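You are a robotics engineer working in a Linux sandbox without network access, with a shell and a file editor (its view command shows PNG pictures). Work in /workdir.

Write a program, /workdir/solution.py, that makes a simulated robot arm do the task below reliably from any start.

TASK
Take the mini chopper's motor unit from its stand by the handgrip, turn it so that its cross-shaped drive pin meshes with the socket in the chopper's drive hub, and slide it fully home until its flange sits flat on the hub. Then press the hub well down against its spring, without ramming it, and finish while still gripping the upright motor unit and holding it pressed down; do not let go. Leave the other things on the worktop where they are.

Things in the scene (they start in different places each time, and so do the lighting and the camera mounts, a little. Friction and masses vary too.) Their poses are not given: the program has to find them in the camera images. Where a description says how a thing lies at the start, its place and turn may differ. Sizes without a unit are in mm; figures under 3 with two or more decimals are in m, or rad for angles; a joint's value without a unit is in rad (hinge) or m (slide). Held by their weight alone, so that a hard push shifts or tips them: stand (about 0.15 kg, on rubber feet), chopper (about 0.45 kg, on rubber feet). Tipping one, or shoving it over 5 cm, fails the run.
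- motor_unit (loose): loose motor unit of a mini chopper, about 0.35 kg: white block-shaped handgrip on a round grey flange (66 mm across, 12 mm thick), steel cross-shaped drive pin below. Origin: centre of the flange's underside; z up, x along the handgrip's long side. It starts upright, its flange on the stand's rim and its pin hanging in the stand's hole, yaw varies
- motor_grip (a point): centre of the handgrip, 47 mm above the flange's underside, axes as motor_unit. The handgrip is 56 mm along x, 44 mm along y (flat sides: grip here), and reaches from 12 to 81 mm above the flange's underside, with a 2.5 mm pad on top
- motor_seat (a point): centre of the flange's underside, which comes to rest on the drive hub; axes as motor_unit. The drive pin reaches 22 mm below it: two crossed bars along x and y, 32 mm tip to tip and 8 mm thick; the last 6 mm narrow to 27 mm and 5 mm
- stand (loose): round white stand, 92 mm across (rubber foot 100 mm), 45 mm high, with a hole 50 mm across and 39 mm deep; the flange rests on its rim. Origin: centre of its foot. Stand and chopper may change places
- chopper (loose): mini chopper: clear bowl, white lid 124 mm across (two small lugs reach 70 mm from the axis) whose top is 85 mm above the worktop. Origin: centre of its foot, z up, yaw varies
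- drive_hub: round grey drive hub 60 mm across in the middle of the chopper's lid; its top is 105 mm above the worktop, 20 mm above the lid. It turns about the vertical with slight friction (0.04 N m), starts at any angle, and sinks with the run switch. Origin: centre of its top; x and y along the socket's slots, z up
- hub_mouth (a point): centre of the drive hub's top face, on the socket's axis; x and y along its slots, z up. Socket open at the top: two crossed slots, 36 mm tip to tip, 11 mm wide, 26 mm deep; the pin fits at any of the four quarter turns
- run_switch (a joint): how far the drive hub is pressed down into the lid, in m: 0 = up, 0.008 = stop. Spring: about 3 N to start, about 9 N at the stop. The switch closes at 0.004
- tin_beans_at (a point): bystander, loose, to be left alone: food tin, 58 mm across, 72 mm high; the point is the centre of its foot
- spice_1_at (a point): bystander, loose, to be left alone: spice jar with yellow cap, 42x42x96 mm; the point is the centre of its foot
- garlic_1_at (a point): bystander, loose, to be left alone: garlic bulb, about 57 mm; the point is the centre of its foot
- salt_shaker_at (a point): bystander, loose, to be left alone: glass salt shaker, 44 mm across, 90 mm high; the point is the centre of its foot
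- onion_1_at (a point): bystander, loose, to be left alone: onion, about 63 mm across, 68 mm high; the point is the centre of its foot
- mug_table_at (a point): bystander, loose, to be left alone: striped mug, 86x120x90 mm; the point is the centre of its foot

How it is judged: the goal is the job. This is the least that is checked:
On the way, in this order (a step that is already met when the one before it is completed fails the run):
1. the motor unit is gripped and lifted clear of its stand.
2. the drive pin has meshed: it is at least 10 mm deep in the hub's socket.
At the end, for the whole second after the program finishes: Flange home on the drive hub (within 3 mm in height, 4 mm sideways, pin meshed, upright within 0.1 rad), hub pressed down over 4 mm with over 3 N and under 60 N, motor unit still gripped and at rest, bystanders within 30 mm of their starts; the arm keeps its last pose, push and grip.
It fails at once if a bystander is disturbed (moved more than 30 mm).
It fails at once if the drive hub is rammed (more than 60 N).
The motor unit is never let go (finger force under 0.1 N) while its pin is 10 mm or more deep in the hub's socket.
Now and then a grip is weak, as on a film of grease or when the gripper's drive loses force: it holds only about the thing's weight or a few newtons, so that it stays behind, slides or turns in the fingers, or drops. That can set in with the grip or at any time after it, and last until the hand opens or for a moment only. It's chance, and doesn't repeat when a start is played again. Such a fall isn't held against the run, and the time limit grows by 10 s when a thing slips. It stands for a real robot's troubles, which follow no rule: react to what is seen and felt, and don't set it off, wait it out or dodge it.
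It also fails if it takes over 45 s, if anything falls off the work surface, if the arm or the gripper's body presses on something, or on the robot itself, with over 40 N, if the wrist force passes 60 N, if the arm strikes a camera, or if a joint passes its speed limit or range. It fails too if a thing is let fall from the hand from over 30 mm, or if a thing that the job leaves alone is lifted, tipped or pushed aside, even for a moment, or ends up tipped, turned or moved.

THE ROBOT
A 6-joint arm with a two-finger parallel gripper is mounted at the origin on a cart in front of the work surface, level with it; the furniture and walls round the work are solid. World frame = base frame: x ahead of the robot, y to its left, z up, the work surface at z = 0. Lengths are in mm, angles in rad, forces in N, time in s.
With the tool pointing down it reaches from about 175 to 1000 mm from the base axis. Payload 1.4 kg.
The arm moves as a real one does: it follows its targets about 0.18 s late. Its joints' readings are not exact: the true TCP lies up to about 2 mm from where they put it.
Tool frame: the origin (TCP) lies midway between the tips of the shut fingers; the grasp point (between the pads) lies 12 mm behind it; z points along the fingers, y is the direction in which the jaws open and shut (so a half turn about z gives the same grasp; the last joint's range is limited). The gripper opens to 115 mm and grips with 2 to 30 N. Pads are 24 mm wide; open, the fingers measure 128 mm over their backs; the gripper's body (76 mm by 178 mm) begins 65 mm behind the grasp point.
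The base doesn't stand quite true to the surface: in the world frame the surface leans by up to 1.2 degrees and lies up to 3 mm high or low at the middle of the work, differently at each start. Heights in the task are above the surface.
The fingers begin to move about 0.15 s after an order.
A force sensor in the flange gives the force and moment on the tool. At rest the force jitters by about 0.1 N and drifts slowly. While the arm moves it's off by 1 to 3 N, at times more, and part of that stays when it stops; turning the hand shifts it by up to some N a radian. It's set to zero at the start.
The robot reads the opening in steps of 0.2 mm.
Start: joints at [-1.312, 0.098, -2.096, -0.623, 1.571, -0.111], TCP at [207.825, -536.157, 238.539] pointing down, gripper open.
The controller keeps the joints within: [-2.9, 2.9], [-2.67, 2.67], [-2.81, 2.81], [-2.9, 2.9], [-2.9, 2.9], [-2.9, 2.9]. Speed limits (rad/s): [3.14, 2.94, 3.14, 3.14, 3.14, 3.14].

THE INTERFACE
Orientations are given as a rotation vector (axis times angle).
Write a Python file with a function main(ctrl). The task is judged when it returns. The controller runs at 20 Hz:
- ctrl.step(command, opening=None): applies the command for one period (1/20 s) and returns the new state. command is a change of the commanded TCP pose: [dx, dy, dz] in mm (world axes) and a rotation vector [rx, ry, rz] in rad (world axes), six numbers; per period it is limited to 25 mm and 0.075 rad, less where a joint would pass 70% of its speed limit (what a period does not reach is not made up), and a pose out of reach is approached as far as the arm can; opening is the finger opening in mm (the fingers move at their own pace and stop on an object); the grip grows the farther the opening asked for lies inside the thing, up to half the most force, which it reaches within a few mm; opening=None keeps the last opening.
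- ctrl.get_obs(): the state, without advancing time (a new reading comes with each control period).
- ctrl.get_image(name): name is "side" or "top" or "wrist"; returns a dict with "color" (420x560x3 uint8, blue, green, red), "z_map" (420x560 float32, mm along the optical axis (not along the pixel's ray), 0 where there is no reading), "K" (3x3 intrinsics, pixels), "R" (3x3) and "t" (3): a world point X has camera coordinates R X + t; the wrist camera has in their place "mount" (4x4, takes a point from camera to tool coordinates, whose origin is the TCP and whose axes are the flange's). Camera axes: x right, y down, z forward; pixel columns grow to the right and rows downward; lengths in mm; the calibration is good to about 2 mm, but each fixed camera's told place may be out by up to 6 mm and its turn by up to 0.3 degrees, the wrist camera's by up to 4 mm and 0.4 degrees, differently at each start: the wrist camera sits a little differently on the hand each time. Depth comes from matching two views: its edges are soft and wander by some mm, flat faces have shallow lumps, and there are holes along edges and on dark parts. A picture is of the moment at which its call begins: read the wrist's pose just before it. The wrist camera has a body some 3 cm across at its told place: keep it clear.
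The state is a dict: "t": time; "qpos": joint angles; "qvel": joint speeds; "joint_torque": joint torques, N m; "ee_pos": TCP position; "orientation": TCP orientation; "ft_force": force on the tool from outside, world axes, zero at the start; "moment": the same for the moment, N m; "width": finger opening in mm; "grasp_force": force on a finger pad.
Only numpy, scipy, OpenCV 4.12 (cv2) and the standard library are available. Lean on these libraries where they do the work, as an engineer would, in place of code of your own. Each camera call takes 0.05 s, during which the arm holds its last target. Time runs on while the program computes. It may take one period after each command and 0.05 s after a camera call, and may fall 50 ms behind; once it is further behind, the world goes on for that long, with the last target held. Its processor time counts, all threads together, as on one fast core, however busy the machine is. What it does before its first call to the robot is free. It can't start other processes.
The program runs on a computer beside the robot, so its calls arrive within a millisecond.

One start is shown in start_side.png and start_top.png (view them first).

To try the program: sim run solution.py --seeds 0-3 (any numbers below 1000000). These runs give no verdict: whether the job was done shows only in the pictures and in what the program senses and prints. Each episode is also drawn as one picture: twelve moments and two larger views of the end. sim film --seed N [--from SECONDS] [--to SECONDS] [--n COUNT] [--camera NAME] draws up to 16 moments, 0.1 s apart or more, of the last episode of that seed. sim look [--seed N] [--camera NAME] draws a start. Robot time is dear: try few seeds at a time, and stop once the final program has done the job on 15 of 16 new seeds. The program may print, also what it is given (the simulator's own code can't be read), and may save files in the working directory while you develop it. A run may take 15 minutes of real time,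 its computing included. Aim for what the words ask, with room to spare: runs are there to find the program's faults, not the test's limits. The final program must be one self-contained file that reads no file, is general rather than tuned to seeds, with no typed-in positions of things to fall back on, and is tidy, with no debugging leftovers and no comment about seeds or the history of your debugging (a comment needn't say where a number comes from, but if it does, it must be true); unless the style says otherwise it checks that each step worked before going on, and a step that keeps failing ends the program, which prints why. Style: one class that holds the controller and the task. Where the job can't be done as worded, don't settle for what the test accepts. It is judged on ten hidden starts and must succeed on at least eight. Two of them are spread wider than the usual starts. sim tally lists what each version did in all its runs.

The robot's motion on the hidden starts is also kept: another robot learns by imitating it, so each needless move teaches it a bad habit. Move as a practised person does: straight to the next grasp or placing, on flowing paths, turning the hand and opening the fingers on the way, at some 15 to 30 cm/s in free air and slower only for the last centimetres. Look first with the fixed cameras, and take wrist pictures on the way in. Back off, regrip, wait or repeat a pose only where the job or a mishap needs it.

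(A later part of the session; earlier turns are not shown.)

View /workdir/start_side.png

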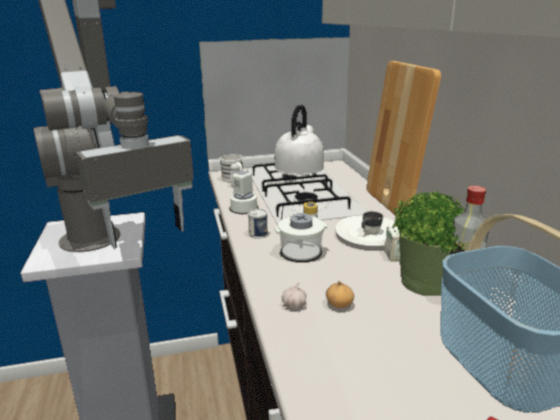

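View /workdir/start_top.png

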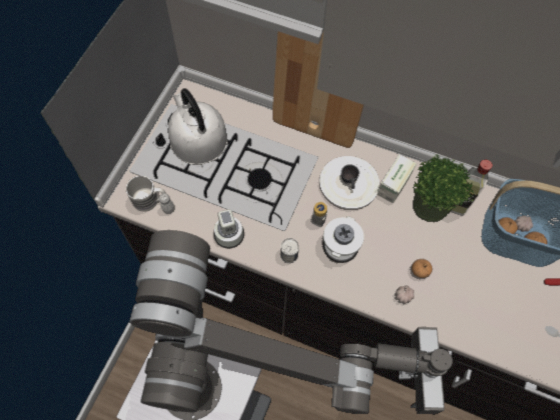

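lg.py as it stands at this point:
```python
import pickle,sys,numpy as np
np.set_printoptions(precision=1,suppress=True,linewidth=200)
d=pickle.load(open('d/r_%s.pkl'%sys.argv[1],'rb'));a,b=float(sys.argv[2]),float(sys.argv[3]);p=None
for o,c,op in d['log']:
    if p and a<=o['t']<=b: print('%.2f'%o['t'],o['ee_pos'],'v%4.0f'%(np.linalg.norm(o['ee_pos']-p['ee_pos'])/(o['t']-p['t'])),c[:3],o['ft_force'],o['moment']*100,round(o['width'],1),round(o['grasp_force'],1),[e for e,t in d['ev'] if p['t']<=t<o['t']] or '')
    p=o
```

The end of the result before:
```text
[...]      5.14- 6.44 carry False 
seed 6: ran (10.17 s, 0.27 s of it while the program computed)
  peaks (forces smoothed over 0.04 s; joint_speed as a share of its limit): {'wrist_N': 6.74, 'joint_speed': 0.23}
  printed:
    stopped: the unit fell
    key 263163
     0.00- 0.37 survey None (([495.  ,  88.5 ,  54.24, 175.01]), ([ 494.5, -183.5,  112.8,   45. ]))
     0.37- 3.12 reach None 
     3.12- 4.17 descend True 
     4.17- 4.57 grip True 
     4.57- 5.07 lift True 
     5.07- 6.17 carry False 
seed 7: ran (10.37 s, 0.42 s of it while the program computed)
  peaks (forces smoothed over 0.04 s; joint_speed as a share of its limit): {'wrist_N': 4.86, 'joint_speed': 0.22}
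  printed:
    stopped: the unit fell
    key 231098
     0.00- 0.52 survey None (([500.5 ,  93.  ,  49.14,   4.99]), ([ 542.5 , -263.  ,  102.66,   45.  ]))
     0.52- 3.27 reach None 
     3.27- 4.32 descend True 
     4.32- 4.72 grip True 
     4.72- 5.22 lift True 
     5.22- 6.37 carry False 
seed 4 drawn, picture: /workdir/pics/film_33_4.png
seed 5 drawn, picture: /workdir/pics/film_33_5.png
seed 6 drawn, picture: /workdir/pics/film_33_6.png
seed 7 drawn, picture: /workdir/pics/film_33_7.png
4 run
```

```bash
cd /workdir; cat > v4.py <<'E'
import pickle,sys,cv2,numpy as np
T=[]
for k in sys.argv[1:]:
    d=pickle.load(open('d/r_%s.pkl'%k,'rb'));p={n:im for n,o,im in d['pics']}
    T.append(np.hstack([cv2.resize(p['top']['color'][150:330,150:450],None,fx=2.1,fy=2.1),cv2.resize(p['side']['color'][140:320,160:420],None,fx=2.1,fy=2.1),cv2.resize(p['wrist']['color'],None,fx=.9,fy=.9)]))
cv2.imwrite('pics/a.png',np.vstack(T))
E
python3 v4.py 231482 227946 263163 231098; sim tally
```

View /workdir/pics/a.png

```text
version 1, cap.py: 1 runs, on seeds 0; peak wrist force 0 N, highest fall 0 mm, largest shift of a thing to be left alone 0 mm
version 2, cap.py: 12 runs, on seeds 0-11; peak wrist force 0 N, highest fall 0 mm, largest shift of a thing to be left alone 1 mm
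version 3, ex.py: 2 runs, on seeds 0-1; peak wrist force 5 N, highest fall 0 mm, largest shift of a thing to be left alone 1 mm
version 4, dev.py: 2 runs, on seeds 0-1; peak wrist force 13 N, highest fall 0 mm, largest shift of a thing to be left alone 1 mm
version 5, dev.py: 10 runs, on seeds 2-11; peak wrist force 61 N, highest fall 0 mm, largest shift of a thing to be left alone 2 mm
version 6, dev.py: 1 runs, on seeds 2; peak wrist force 14 N, highest fall 0 mm, largest shift of a thing to be left alone 1 mm
version 7, dev.py: 1 runs, on seeds 3; peak wrist force 14 N, highest fall 0 mm, largest shift of a thing to be left alone 0 mm
version 8, dev.py: 4 runs, on seeds 4-7; peak wrist force 7 N, highest fall 789 mm, largest shift of a thing to be left alone 1021 mm
The program as it stands hasn't run.
```

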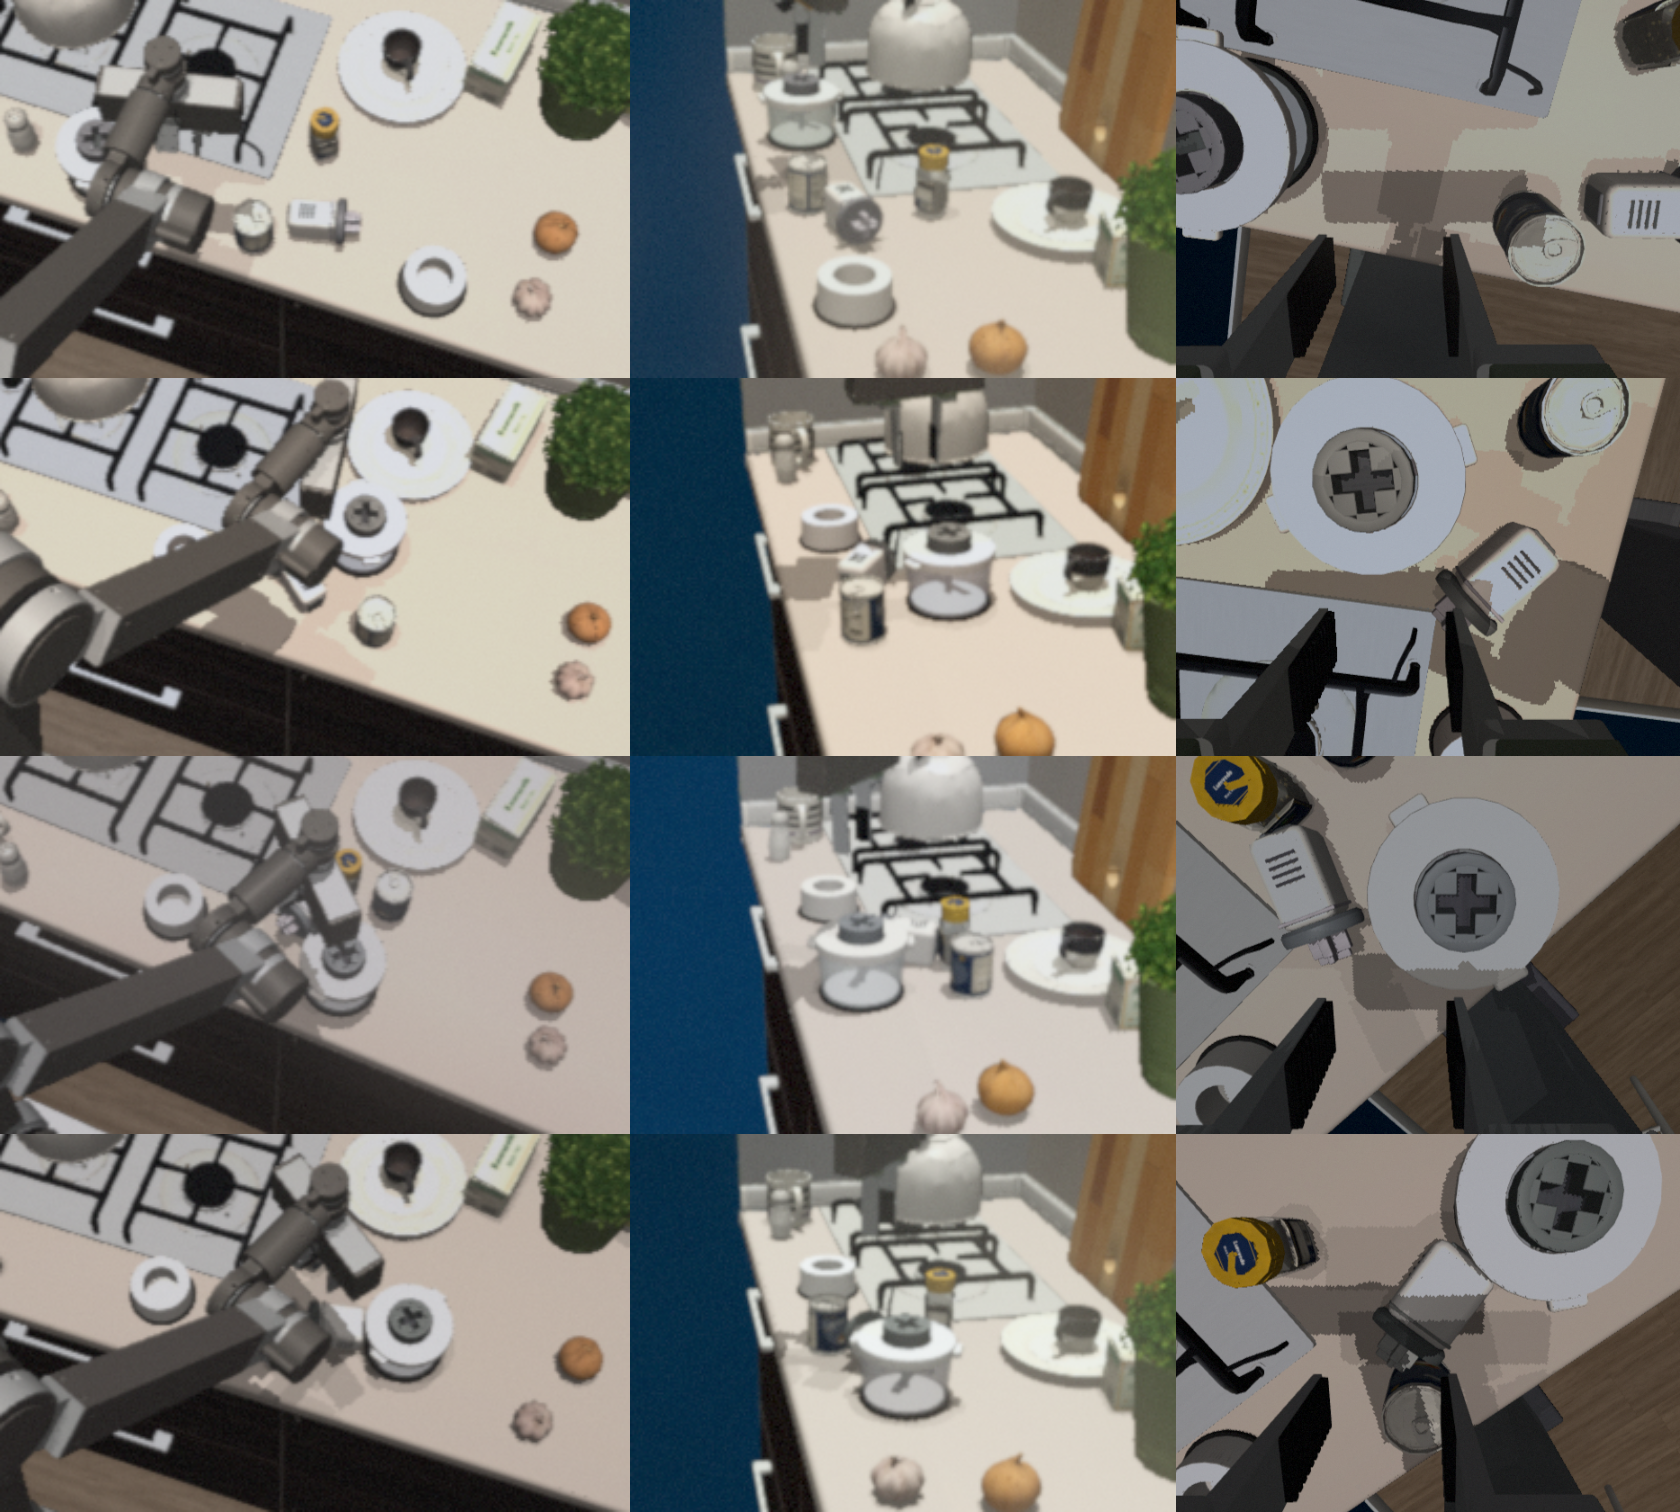

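```bash
cd /workdir; cat > mk.sh <<'E'
(cat solution.py harness.txt hook.txt; echo "HOOK=$1") > dev.py
E
sh mk.sh "weak('lift',0,99,43.985)"; sim run dev.py --seeds 2 | grep -v drawn
sh mk.sh "weak('press',0.9,99,43.98)"; sim run dev.py --seeds 3 | grep -v drawn | tail -12
sh mk.sh "weak('carry',0.7,0.12,44.0)"; sim run dev.py --seeds 4 | grep -v drawn
```

```text
seed 2: ran (17.45 s, 0.05 s of it while the program computed)
  peaks (forces smoothed over 0.04 s; joint_speed as a share of its limit): {'wrist_N': 34.0, 'joint_speed': 0.45}
  printed:
    the unit slipped as it was lifted: gripping again
    the unit slipped as it was lifted: gripping again
    the unit slipped as it was lifted: gripping again
    the unit slipped as it was lifted: gripping again
    stopped: the unit keeps slipping
    key 225295
     0.00- 0.10 survey None (([493.5 ,  79.  ,  51.27,  50.  ]), ([ 522.5 , -253.  ,  105.01,   75.01]))
     0.10- 2.85 reach None 
     2.85- 3.00 see_unit True (([490.46,  82.73,  44.42,  53.91]), 34, ([-1.87, -1.07,  0.  ]))
     3.60- 3.75 see_unit True (([490.99,  82.09,  44.43,  53.68]), 0, ([-1.87, -1.07,  0.  ]))
     2.85- 3.90 descend True 
     3.90- 4.30 grip True 
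     4.80- 4.80 see_held 0.1 (([  0.05, -26.82,   0.  ]), 4.0)
     4.30- 4.80 lift False 
     5.10- 5.10 see_held 0.0 (([  0.05, -26.79,   0.  ]), 4.0)
     4.80- 6.35 put_back None 
     6.35- 6.35 descend True 
     6.35- 8.85 grip True 
     9.40- 9.40 see_held 26.5 (([ 12.77, -56.44,  -6.06]), 14.8)
     8.85- 9.40 lift False 
     9.70- 9.70 see_held 0.1 (([ 12.77, -56.53,  -6.04]), 14.8)
     9.40-11.25 put_back None 
    11.25-12.05 descend True 
    12.05-13.00 grip False 
    13.30-13.30 see_held None (([  0.  , -27.61,   0.  ]), 0.0)
    13.00-13.70 put_back None 
    13.70-13.70 descend True 
    13.70-14.40 grip False 
    14.70-14.70 see_held None (([  0.  , -27.29,   0.  ]), 0.0)
    14.40-15.10 put_back None 
1 run
     5.69- 5.69 see_held 0.1 (([  0.11, -26.25,   0.  ]), 15.0)
     5.74- 5.74 see_hub True (([486.52,  71.  , 103.74,  34.76]), ([ 32.,  80., -70.]))
     5.89- 5.89 see_held 0.0 (([  0.11, -26.29,   0.  ]), 15.0)
     5.94- 5.94 see_hub True (([486.79,  70.96, 103.63,  33.85]), ([ 12.,  35., -70.]))
     4.54- 5.94 carry True 
     6.24- 6.24 see_held 0.0 (([  0.1, -26.3,   0. ]), 15.0)
     5.94- 6.34 line_up True 
     6.34- 7.99 press True [  1.12  -0.1  -30.42]
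     8.19- 8.19 see_held 0.5 (([ -0.13, -25.89,   0.  ]), 4.1)
     7.99- 8.19 is_home True [  1.26  -0.18 -30.32]
    final F [-4.9   0.25 12.63]  max lat 5.3  max z 12.9 grasp 4.2
1 run
seed 4: ran (10.82 s, 0.33 s of it while the program computed)
  peaks (forces smoothed over 0.04 s; joint_speed as a share of its limit): {'wrist_N': 12.23, 'joint_speed': 0.18}
  printed:
    done: the unit is home and the hub is held down
    key 231482
     0.00- 0.42 survey None (([ 468.  , -328.  ,   47.4 ,  115.01]), ([487.5, 182. , 107.9,  30. ]))
     0.42- 1.88 reach None 
     1.88- 2.02 see_unit True (([ 475.35, -327.31,   46.91,  116.47]), 31, ([ 1.81, -0.65,  0.  ]))
     2.58- 2.73 see_unit True (([ 475.66, -328.09,   46.56,  116.55]), 1, ([ 1.81, -0.65,  0.  ]))
     1.88- 2.92 descend True 
     2.92- 3.33 grip True 
     3.83- 3.83 see_held 2.0 (([ -0.14, -29.02,   0.  ]), 15.0)
     3.33- 3.83 lift True 
     5.58- 5.58 see_held 16.4 (([ -0.3 , -45.42,   0.  ]), 15.0)
     5.88- 5.88 see_held 0.1 (([ -0.4 , -45.36,   0.  ]), 15.0)
     5.92- 5.92 see_hub True (([491.13, 185.28, 105.42,  27.36]), ([ 39.,  79., -82.]))
     6.08- 6.08 see_held 0.0 (([ -0.43, -45.32,   0.  ]), 15.0)
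     6.12- 6.12 see_hub True (([491.63, 185.18, 105.28,  26.34]), ([ 23.,  33., -89.]))
     3.83- 6.12 carry True 
     6.42- 6.42 see_held 0.1 (([ -0.39, -45.37,   0.  ]), 15.0)
     6.12- 6.53 line_up True 
     6.53- 8.28 press True [  1.65   0.13 -30.59]
     8.47- 8.47 see_held 0.1 (([ -0.51, -45.35,   0.  ]), 15.0)
     8.28- 8.47 is_home True [  2.06   0.06 -30.63]
    final F [-3.62 -0.95 14.93]  max lat 4.1  max z 15.3 grasp 15.0
1 run
```

```bash
cd /workdir; python3 lg.py 225295 4.2 9.5 | cut -c1-150; sim film --seed 2 --from 5 --to 12 --n 16 --camera wrist
```

```text
4.20 [490.3  81.6  71. ] v  10 [0. 0. 0.] [-2.1 -1.2  0.5] [1.1 1.4 2.3] 56.7 0.0 
4.25 [490.6  81.6  71.3] v   7 [0. 0. 0.] [-1.8 -1.2  0.1] [-0.1 -0.8  2.6] 49.1 0.0 
4.30 [490.8  81.6  71.4] v   4 [0. 0. 0.] [-1.8 -2.1  0. ] [-9.4 13.6  4. ] 43.9 15.0 
4.35 [490.8  81.6  71.3] v   1 [0.  0.  0.1] [-3.7 -2.   3.5] [-4.5 49.   8.7] 43.9 15.0 ['lift']
4.40 [491.   81.6  71.3] v   3 [0.  0.  0.7] [-3.7 -1.6  4.3] [-0.5 57.5  5.6] 43.9 15.0 
4.45 [491.1  81.6  71.3] v   3 [0.  0.  1.9] [-3.7 -1.6  4.9] [ 1.7 57.3  7.4] 43.9 15.0 
4.50 [491.2  81.6  71.4] v   1 [0.  0.  3.6] [-2.7 -1.1  3.9] [ 0.5 34.7  5.3] 43.9 15.0 
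4.55 [490.8  81.6  71.4] v   8 [0.  0.  5.4] [-0.7 -0.9 -1.9] [  2.5 -10.    3.3] 44.1 5.1 
4.60 [489.6  81.6  71.9] v  26 [0.  0.  7.4] [-1.6 -1.3 -4.2] [-0.4  4.   2. ] 44.1 4.1 
4.65 [488.8  81.6  74.2] v  49 [0.  0.  9.1] [-1.3 -1.8 -4.4] [0.1 1.8 4.3] 44.1 4.0 
4.70 [488.5  81.6  78.8] v  92 [ 0.   0.  10.6] [-1.6 -1.8 -3.9] [-1.6  1.   3. ] 44.1 4.0 
4.75 [488.4  81.6  85.3] v 131 [ 0.   0.  17.4] [-1.3 -1.2 -4.7] [-2.  -0.7  3.4] 44.1 4.0 
4.85 [488.8  81.6 104.2] v 189 [0. 0. 0.] [-1.7 -0.3 -4.8] [-1.2  4.4  4.3] 44.1 4.0 ['see_held', 'put_back']
4.90 [490.6  81.6 114.6] v 211 [0. 0. 0.] [-1.8 -1.5 -2.8] [ 0.3 -0.4  3.2] 44.1 4.0 
4.95 [492.2  81.7 122.2] v 156 [0. 0. 0.] [-1.5 -1.  -2.7] [ 0.6 -3.2  1.4] 44.1 4.0 
5.00 [492.7  81.7 126. ] v  77 [0. 0. 0.] [-1.6 -1.  -3.6] [-0.4 -2.   1.9] 44.1 4.0 
5.05 [492.1  81.7 126.8] v  19 [0. 0. 0.] [-1.9 -1.1 -3.1] [-0.3 -1.3  2.6] 44.1 4.0 
5.15 [490.6  81.6 125.3] v  22 [-0. -0. -0.] [-1.9 -1.6 -3.8] [0.5 3.6 2.6] 44.1 4.0 ['see_held']
5.20 [490.3  81.6 124.8] v  11 [-0.  -0.  -0.2] [-1.5 -0.8 -4. ] [-0.1  2.2  3.1] 44.1 4.0 
5.25 [490.1  81.6 124.6] v   6 [-0.  -0.  -0.6] [-1.5 -1.  -3.4] [0.3 0.6 4.2] 44.1 4.0 
5.30 [490.1  81.6 124.5] v   1 [-0.  -0.  -1.1] [-1.7 -0.8 -3.8] [0.2 0.1 4.9] 44.1 4.0 
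5.35 [490.1  81.5 124.3] v   4 [-0.  -0.  -1.7] [-1.9 -0.9 -3.5] [-0.7  2.9  3.2] 44.1 4.0 
5.40 [490.4  81.4 124.1] v   8 [-0.  -0.  -2.3] [-1.9 -0.3 -3.2] [1.9 0.4 4.2] 44.1 4.0 
5.45 [490.8  81.2 123.5] v  15 [-0.  -0.  -2.9] [-1.7 -1.7 -3.3] [-0.8 -0.1  3. ] 44.1 4.0 
5.50 [491.   81.  122.2] v  26 [-0.  -0.  -3.4] [-3.2 -1.3 -3.3] [ 0.8 -0.1  4. ] 44.1 4.0 
5.55 [491.1  80.9 120.2] v  40 [-0.  -0.  -3.8] [-2.8 -1.1 -2.9] [0.4 0.3 4.2] 44.1 4.0 
5.60 [491.1  80.9 117.6] v  52 [-0. -0. -4.] [-2.4  0.1 -2.4] [0.2 2.7 3.9] 44.1 4.0 
5.65 [491.   80.9 114.4] v  63 [-0. -0. -4.] [-2.6 -0.6 -3.8] [2.1 2.2 3.5] 44.1 4.0 
5.70 [490.9  80.9 110.9] v  71 [-0. -0. -4.] [-1.8 -0.8 -2.8] [2.9 0.6 3.1] 44.1 4.0 
5.75 [490.9  80.4 107. ] v  77 [-0. -0. -4.] [-2.1 -0.  -3.1] [18.3  1.6  4.7] 44.1 4.0 
5.80 [490.9  77.  103.1] v 104 [-0. -0. -4.] [-2.1  1.7 -3.6] [27.9 -0.6  5. ] 44.1 4.0 
5.85 [490.9  68.6  99. ] v 186 [-0.  -0.  -3.9] [-3.3  0.4 -3.1] [23.1 -1.   5. ] 44.1 4.0 
5.90 [490.4  55.7  95. ] v 271 [-0.  -0.  -3.6] [-1.7 -0.8 -3.1] [17.2 -2.8  3.9] 44.1 4.0 
5.95 [489.8  40.1  91.4] v 320 [-0.  -0.  -3.2] [-3.2  1.7  1.2] [41.9 -6.1  6. ] 44.1 0.9 
6.00 [490.7  23.2  89.9] v 340 [-0.  -0.  -2.7] [-3.4  4.6 20.9] [169.1   1.7   6.7] 44.1 11.0 
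6.05 [488.5   3.3  86.9] v 406 [ 0.   0.  13.8] [-4.2 -2.  -1.2] [-32.1  -8.4   1.4] 44.1 6.0 
6.10 [482.1 -13.7  82.4] v 372 [0. 0. 0.] [-4.3 -2.6 -5.5] [-28.9   7.2   3.8] 44.1 5.4 
6.15 [476.6 -25.7  80.7] v 267 [0. 0. 0.] [-4.6 -1.1 -5.2] [-27.8  14.1   4. ] 44.1 5.5 
6.20 [474.4 -33.3  82.6] v 163 [0. 0. 0.] [-3.  -1.1 -2. ] [-20.3   5.3   5.3] 47.6 0.4 
6.25 [474.6 -37.9  85.8] v 111 [0. 0. 0.] [-3.7 -2.  -0.1] [-7.9  0.3  4.7] 53.9 0.0 
6.30 [475.2 -40.3  88.6] v  75 [0. 0. 0.] [-2.4 -1.  -0.4] [-4.3 -1.2  3.5] 61.3 0.0 
6.35 [475.6 -41.3  90.3] v  39 [0. 0. 0.] [-3.5  0.2  0.1] [-4.4 -0.   6.1] 68.8 0.0 
6.40 [475.6 -41.7  91. ] v  16 [0. 0. 0.] [-3.8 -0.8 -0.3] [-3.8 -1.   4.5] 72.2 0.0 ['descend', 'grip']
6.45 [475.5 -41.8  91.1] v   4 [0. 0. 0.] [-3.4 -0.5  0. ] [-3.1  0.8  4.6] 73.3 0.0 
6.50 [475.3 -41.8  90.9] v   7 [0. 0. 0.] [-3.6 -0.8 -0.8] [-1.5 -2.   4.9] 73.7 0.0 
6.55 [474.9 -41.9  90.7] v   8 [0. 0. 0.] [-3.  -0.4 -0.5] [-2.9  0.3  5. ] 70.5 0.0 
6.60 [474.7 -42.   90.5] v   7 [0. 0. 0.] [-3.9 -1.  -0.6] [-2.6 -0.7  4.9] 64.2 0.0 
6.65 [474.4 -42.1  90.3] v   7 [0. 0. 0.] [-3.3 -0.7 -0.7] [-5.  -0.8  3.3] 56.7 0.0 
6.70 [474.1 -42.2  90.1] v   7 [0. 0. 0.] [-2.7 -0.4 -0.6] [-2.8 -0.5  4.9] 49.1 0.0 
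6.75 [473.9 -42.1  90. ] v   5 [0. 0. 0.] [-1.7  0.4  1.1] [ 14.9 -16.3   2.4] 44.9 14.6 
6.80 [473.8 -42.1  89.9] v   3 [0. 0. 0.] [-1.4  0.6  0.7] [ 22.4 -16.3   1.6] 44.9 14.5 
6.85 [473.7 -42.1  89.9] v   3 [0. 0. 0.] [-1.9  0.1  1.3] [ 21.7 -15.7   1.1] 44.9 14.5 
6.90 [473.6 -42.1  89.8] v   2 [0. 0. 0.] [-2.7  0.1  0.9] [ 22.9 -10.8   3.7] 44.9 14.5 
6.95 [473.5 -42.1  89.8] v   1 [0. 0. 0.] [-2.5  0.1  0.8] [15.3 -4.3  3.1] 44.9 14.6 
7.00 [473.5 -42.1  89.8] v   1 [0. 0. 0.] [-2.3 -0.4  0.9] [8.9 1.3 4.8] 44.9 14.6 
7.05 [473.5 -42.1  89.8] v   1 [0. 0. 0.] [-3.1 -0.1  1. ] [6.5 3.8 4.1] 44.9 14.6 
7.10 [473.5 -42.1  89.8] v   1 [0. 0. 0.] [-3.1 -0.2  1.4] [6.5 4.6 3.3] 44.9 14.6 
7.15 [473.4 -42.2  89.8] v   1 [0. 0. 0.] [-2.2 -0.3  1.8] [7.4 6.7 4.3] 44.9 14.6 
7.20 [473.4 -42.3  89.8] v   2 [0. 0. 0.] [-2.9 -0.9  1.2] [7.2 5.8 4.6] 44.9 14.6 
7.25 [473.4 -42.4  89.8] v   2 [0. 0. 0.] [-3.4 -0.8  1.3] [9.2 7.9 4.2] 44.9 14.6 
7.30 [473.4 -42.5  89.8] v   2 [0. 0. 0.] [-2.4 -0.7  1.6] [8.  9.5 2.8] 44.9 14.6 
7.35 [473.4 -42.6  89.8] v   3 [0. 0. 0.] [-3.6 -0.1  1.1] [7.4 8.5 2.3] 44.9 14.6 
7.40 [473.4 -42.7  89.8] v   3 [0. 0. 0.] [-3.2 -0.6  1.2] [10.5 11.   3.1] 44.9 14.6 
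7.45 [473.4 -42.9  89.8] v   3 [0. 0. 0.] [-2.7 -1.1  1.1] [ 7.  10.8  4.1] 44.9 14.6 
7.50 [473.4 -43.   89.8] v   2 [0. 0. 0.] [-2.4 -0.9  1.2] [ 2.9 10.4  4.8] 44.9 14.6 
7.55 [473.3 -43.   89.8] v   1 [0. 0. 0.] [-2.3 -1.1  1.6] [ 2.2 10.3  4.3] 44.9 14.6 
7.60 [473.3 -43.1  89.7] v   1 [0. 0. 0.] [-2.3 -1.2  1.7] [-2.2 12.   2.1] 44.9 14.6 
7.65 [473.3 -43.1  89.8] v   1 [0. 0. 0.] [-2.7 -1.6  1.2] [-2.5  9.7  2.8] 44.9 14.6 
7.70 [473.3 -43.1  89.8] v   0 [0. 0. 0.] [-2.3 -0.6  0.8] [-2.  10.3  2.3] 44.9 14.6 
7.75 [473.3 -43.1  89.8] v   0 [0. 0. 0.] [-2.5 -1.2  0.3] [-3.4 10.2  2.2] 44.9 14.6 
7.80 [473.4 -43.1  89.8] v   0 [0. 0. 0.] [-2.8 -1.3  1.6] [-4.9  9.   2.1] 44.9 14.6 
7.85 [473.3 -43.1  89.8] v   0 [0. 0. 0.] [-3.1 -1.9  0.9] [-6.1 10.   2.4] 44.9 14.6 
7.90 [473.4 -43.1  89.8] v   0 [0. 0. 0.] [-3.4 -2.   1. ] [-7.8 10.7  2.4] 44.9 14.6 
7.95 [473.4 -43.2  89.8] v   0 [0. 0. 0.] [-2.7 -1.5  1.1] [-8.  10.6  3. ] 44.9 14.6 
8.00 [473.4 -43.1  89.8] v   0 [0. 0. 0.] [-1.8 -1.4  1.5] [-8.6 10.6  1.5] 44.9 14.6 
8.05 [473.4 -43.1  89.8] v   0 [0. 0. 0.] [-1.9 -0.9  1.4] [-8.2 10.9  1.6] 44.9 14.6 
8.10 [473.4 -43.1  89.8] v   0 [0. 0. 0.] [-1.3 -1.7  2.1] [-7.5 10.7  2.8] 44.9 14.6 
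8.15 [473.4 -43.1  89.8] v   0 [ 0.  0. -0.] [-1.4 -1.7  1.1] [-9.1  9.4  2.1] 44.9 14.6 
8.20 [473.4 -43.1  89.8] v   0 [ 0.   0.  -0.2] [-1.5 -1.4  1.2] [-8.8 10.7  0.9] 44.9 14.6 
8.25 [473.4 -43.1  89.8] v   0 [ 0.   0.  -0.6] [-2.1 -1.   0.9] [-6.9 11.7  1.9] 44.9 14.6 
8.30 [473.4 -43.1  89.8] v   1 [ 0.   0.  -1.2] [-2.  -0.9  0.1] [-9.  14.1  0.6] 44.9 14.6 
8.35 [473.5 -43.1  89.8] v   1 [ 0.   0.  -1.9] [-1.8 -1.1  0.8] [-6.5 14.9  3.1] 44.9 14.6 
8.40 [473.9 -43.   89.7] v   8 [ 0.   0.  -2.4] [-2.9  0.2  5.2] [33.4 51.2  3.3] 44.7 14.5 
8.45 [474.9 -43.   89.5] v  20 [ 0.   0.  -2.8] [-2.9  0.6 10.3] [59.3 66.1  4. ] 44.7 14.6 
8.50 [476.3 -43.2  89.1] v  30 [ 0.   0.  -2.9] [-3.2  0.5 16.3] [60.2 65.5  6.9] 44.3 14.8 
8.55 [478.1 -43.6  88.5] v  39 [ 0.   0.  -2.7] [-3.3  0.2 22.7] [43.2 69.1  6. ] 43.9 15.0 
8.60 [480.1 -43.8  87.6] v  43 [ 0.   0.  -2.3] [-3.   1.9 30.1] [96.1 78.3  4.2] 43.9 15.2 
8.65 [481.7 -44.   86.4] v  41 [ 0.   0.  -1.7] [-2.4  2.3 32.7] [108.6  64.    4. ] 44.1 15.4 
8.70 [482.5 -44.1  84.5] v  40 [ 0.  0. -1.] [-2.5  2.5 33.1] [112.   63.6   2.4] 44.5 15.6 
8.75 [482.6 -44.   82.4] v  44 [ 0.   0.  -0.5] [-2.7  2.7 32.6] [115.1  75.1   2.6] 44.5 15.6 
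8.80 [482.5 -44.   80.4] v  39 [ 0.   0.  -0.1] [-3.1  2.4 33.6] [117.8  86.3   1.6] 44.7 15.6 
8.85 [482.4 -44.   78.9] v  30 [ 0.  0. -0.] [-3.8  2.9 33.1] [119.2  93.7   4.6] 44.7 15.5 
8.90 [482.2 -43.9  77.8] v  22 [0.  0.  0.1] [-3.5  3.1 32.3] [122.5  99.4   1.9] 44.7 15.4 ['lift']
8.95 [482.  -43.9  77.2] v  14 [0.  0.  0.8] [-3.9  2.9 32. ] [121.9 101.9   1.7] 44.7 15.2 
9.00 [482.  -43.8  77.1] v   3 [0.  0.  2.1] [-3.9  3.  33.2] [123.  103.9   1.7] 44.7 15.2 
9.05 [481.9 -43.8  77.1] v   1 [0.  0.  3.8] [-2.8  2.  29.8] [105.5  81.5   1.7] 44.7 15.1 
9.10 [481.2 -43.9  77.2] v  14 [0.  0.  5.8] [-0.3  0.3 19.3] [50.  -5.  -0.4] 44.5 14.8 
9.15 [479.2 -43.8  77.2] v  40 [0.  0.  7.9] [ 2.4 -2.6  4. ] [ -4.9 -59.6   0.6] 44.3 14.7 
9.20 [475.7 -43.   77.6] v  72 [0.  0.  9.8] [-0.5 -0.7 -5.8] [-5.6 -5.1  2.3] 44.3 14.8 
9.25 [472.6 -42.2  80.1] v  81 [ 0.   0.  11.3] [-1.1 -0.6 -5.6] [-2.4 -0.5  1.3] 44.3 14.8 
9.30 [471.3 -41.9  85.7] v 116 [ 0.   0.  12.3] [-0.7 -1.5 -5.1] [-4.  -8.9  2.7] 44.3 14.8 
9.35 [470.8 -41.8  93.8] v 163 [ 0.   0.  18.8] [-0.4 -0.7 -4.1] [-4.6 -8.1  1.2] 44.3 14.8 
9.45 [471.6 -42.  116.5] v 227 [0. 0. 0.] [-1.  -0.7 -3.7] [-1.1 -2.2  1.8] 44.3 14.8 ['see_held', 'put_back']
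9.50 [473.8 -42.5 128.3] v 241 [0. 0. 0.] [-1.  -2.2 -3.3] [-4.9 -9.4  2.6] 44.3 14.8 
picture: /workdir/pics/part_2_2.png
```

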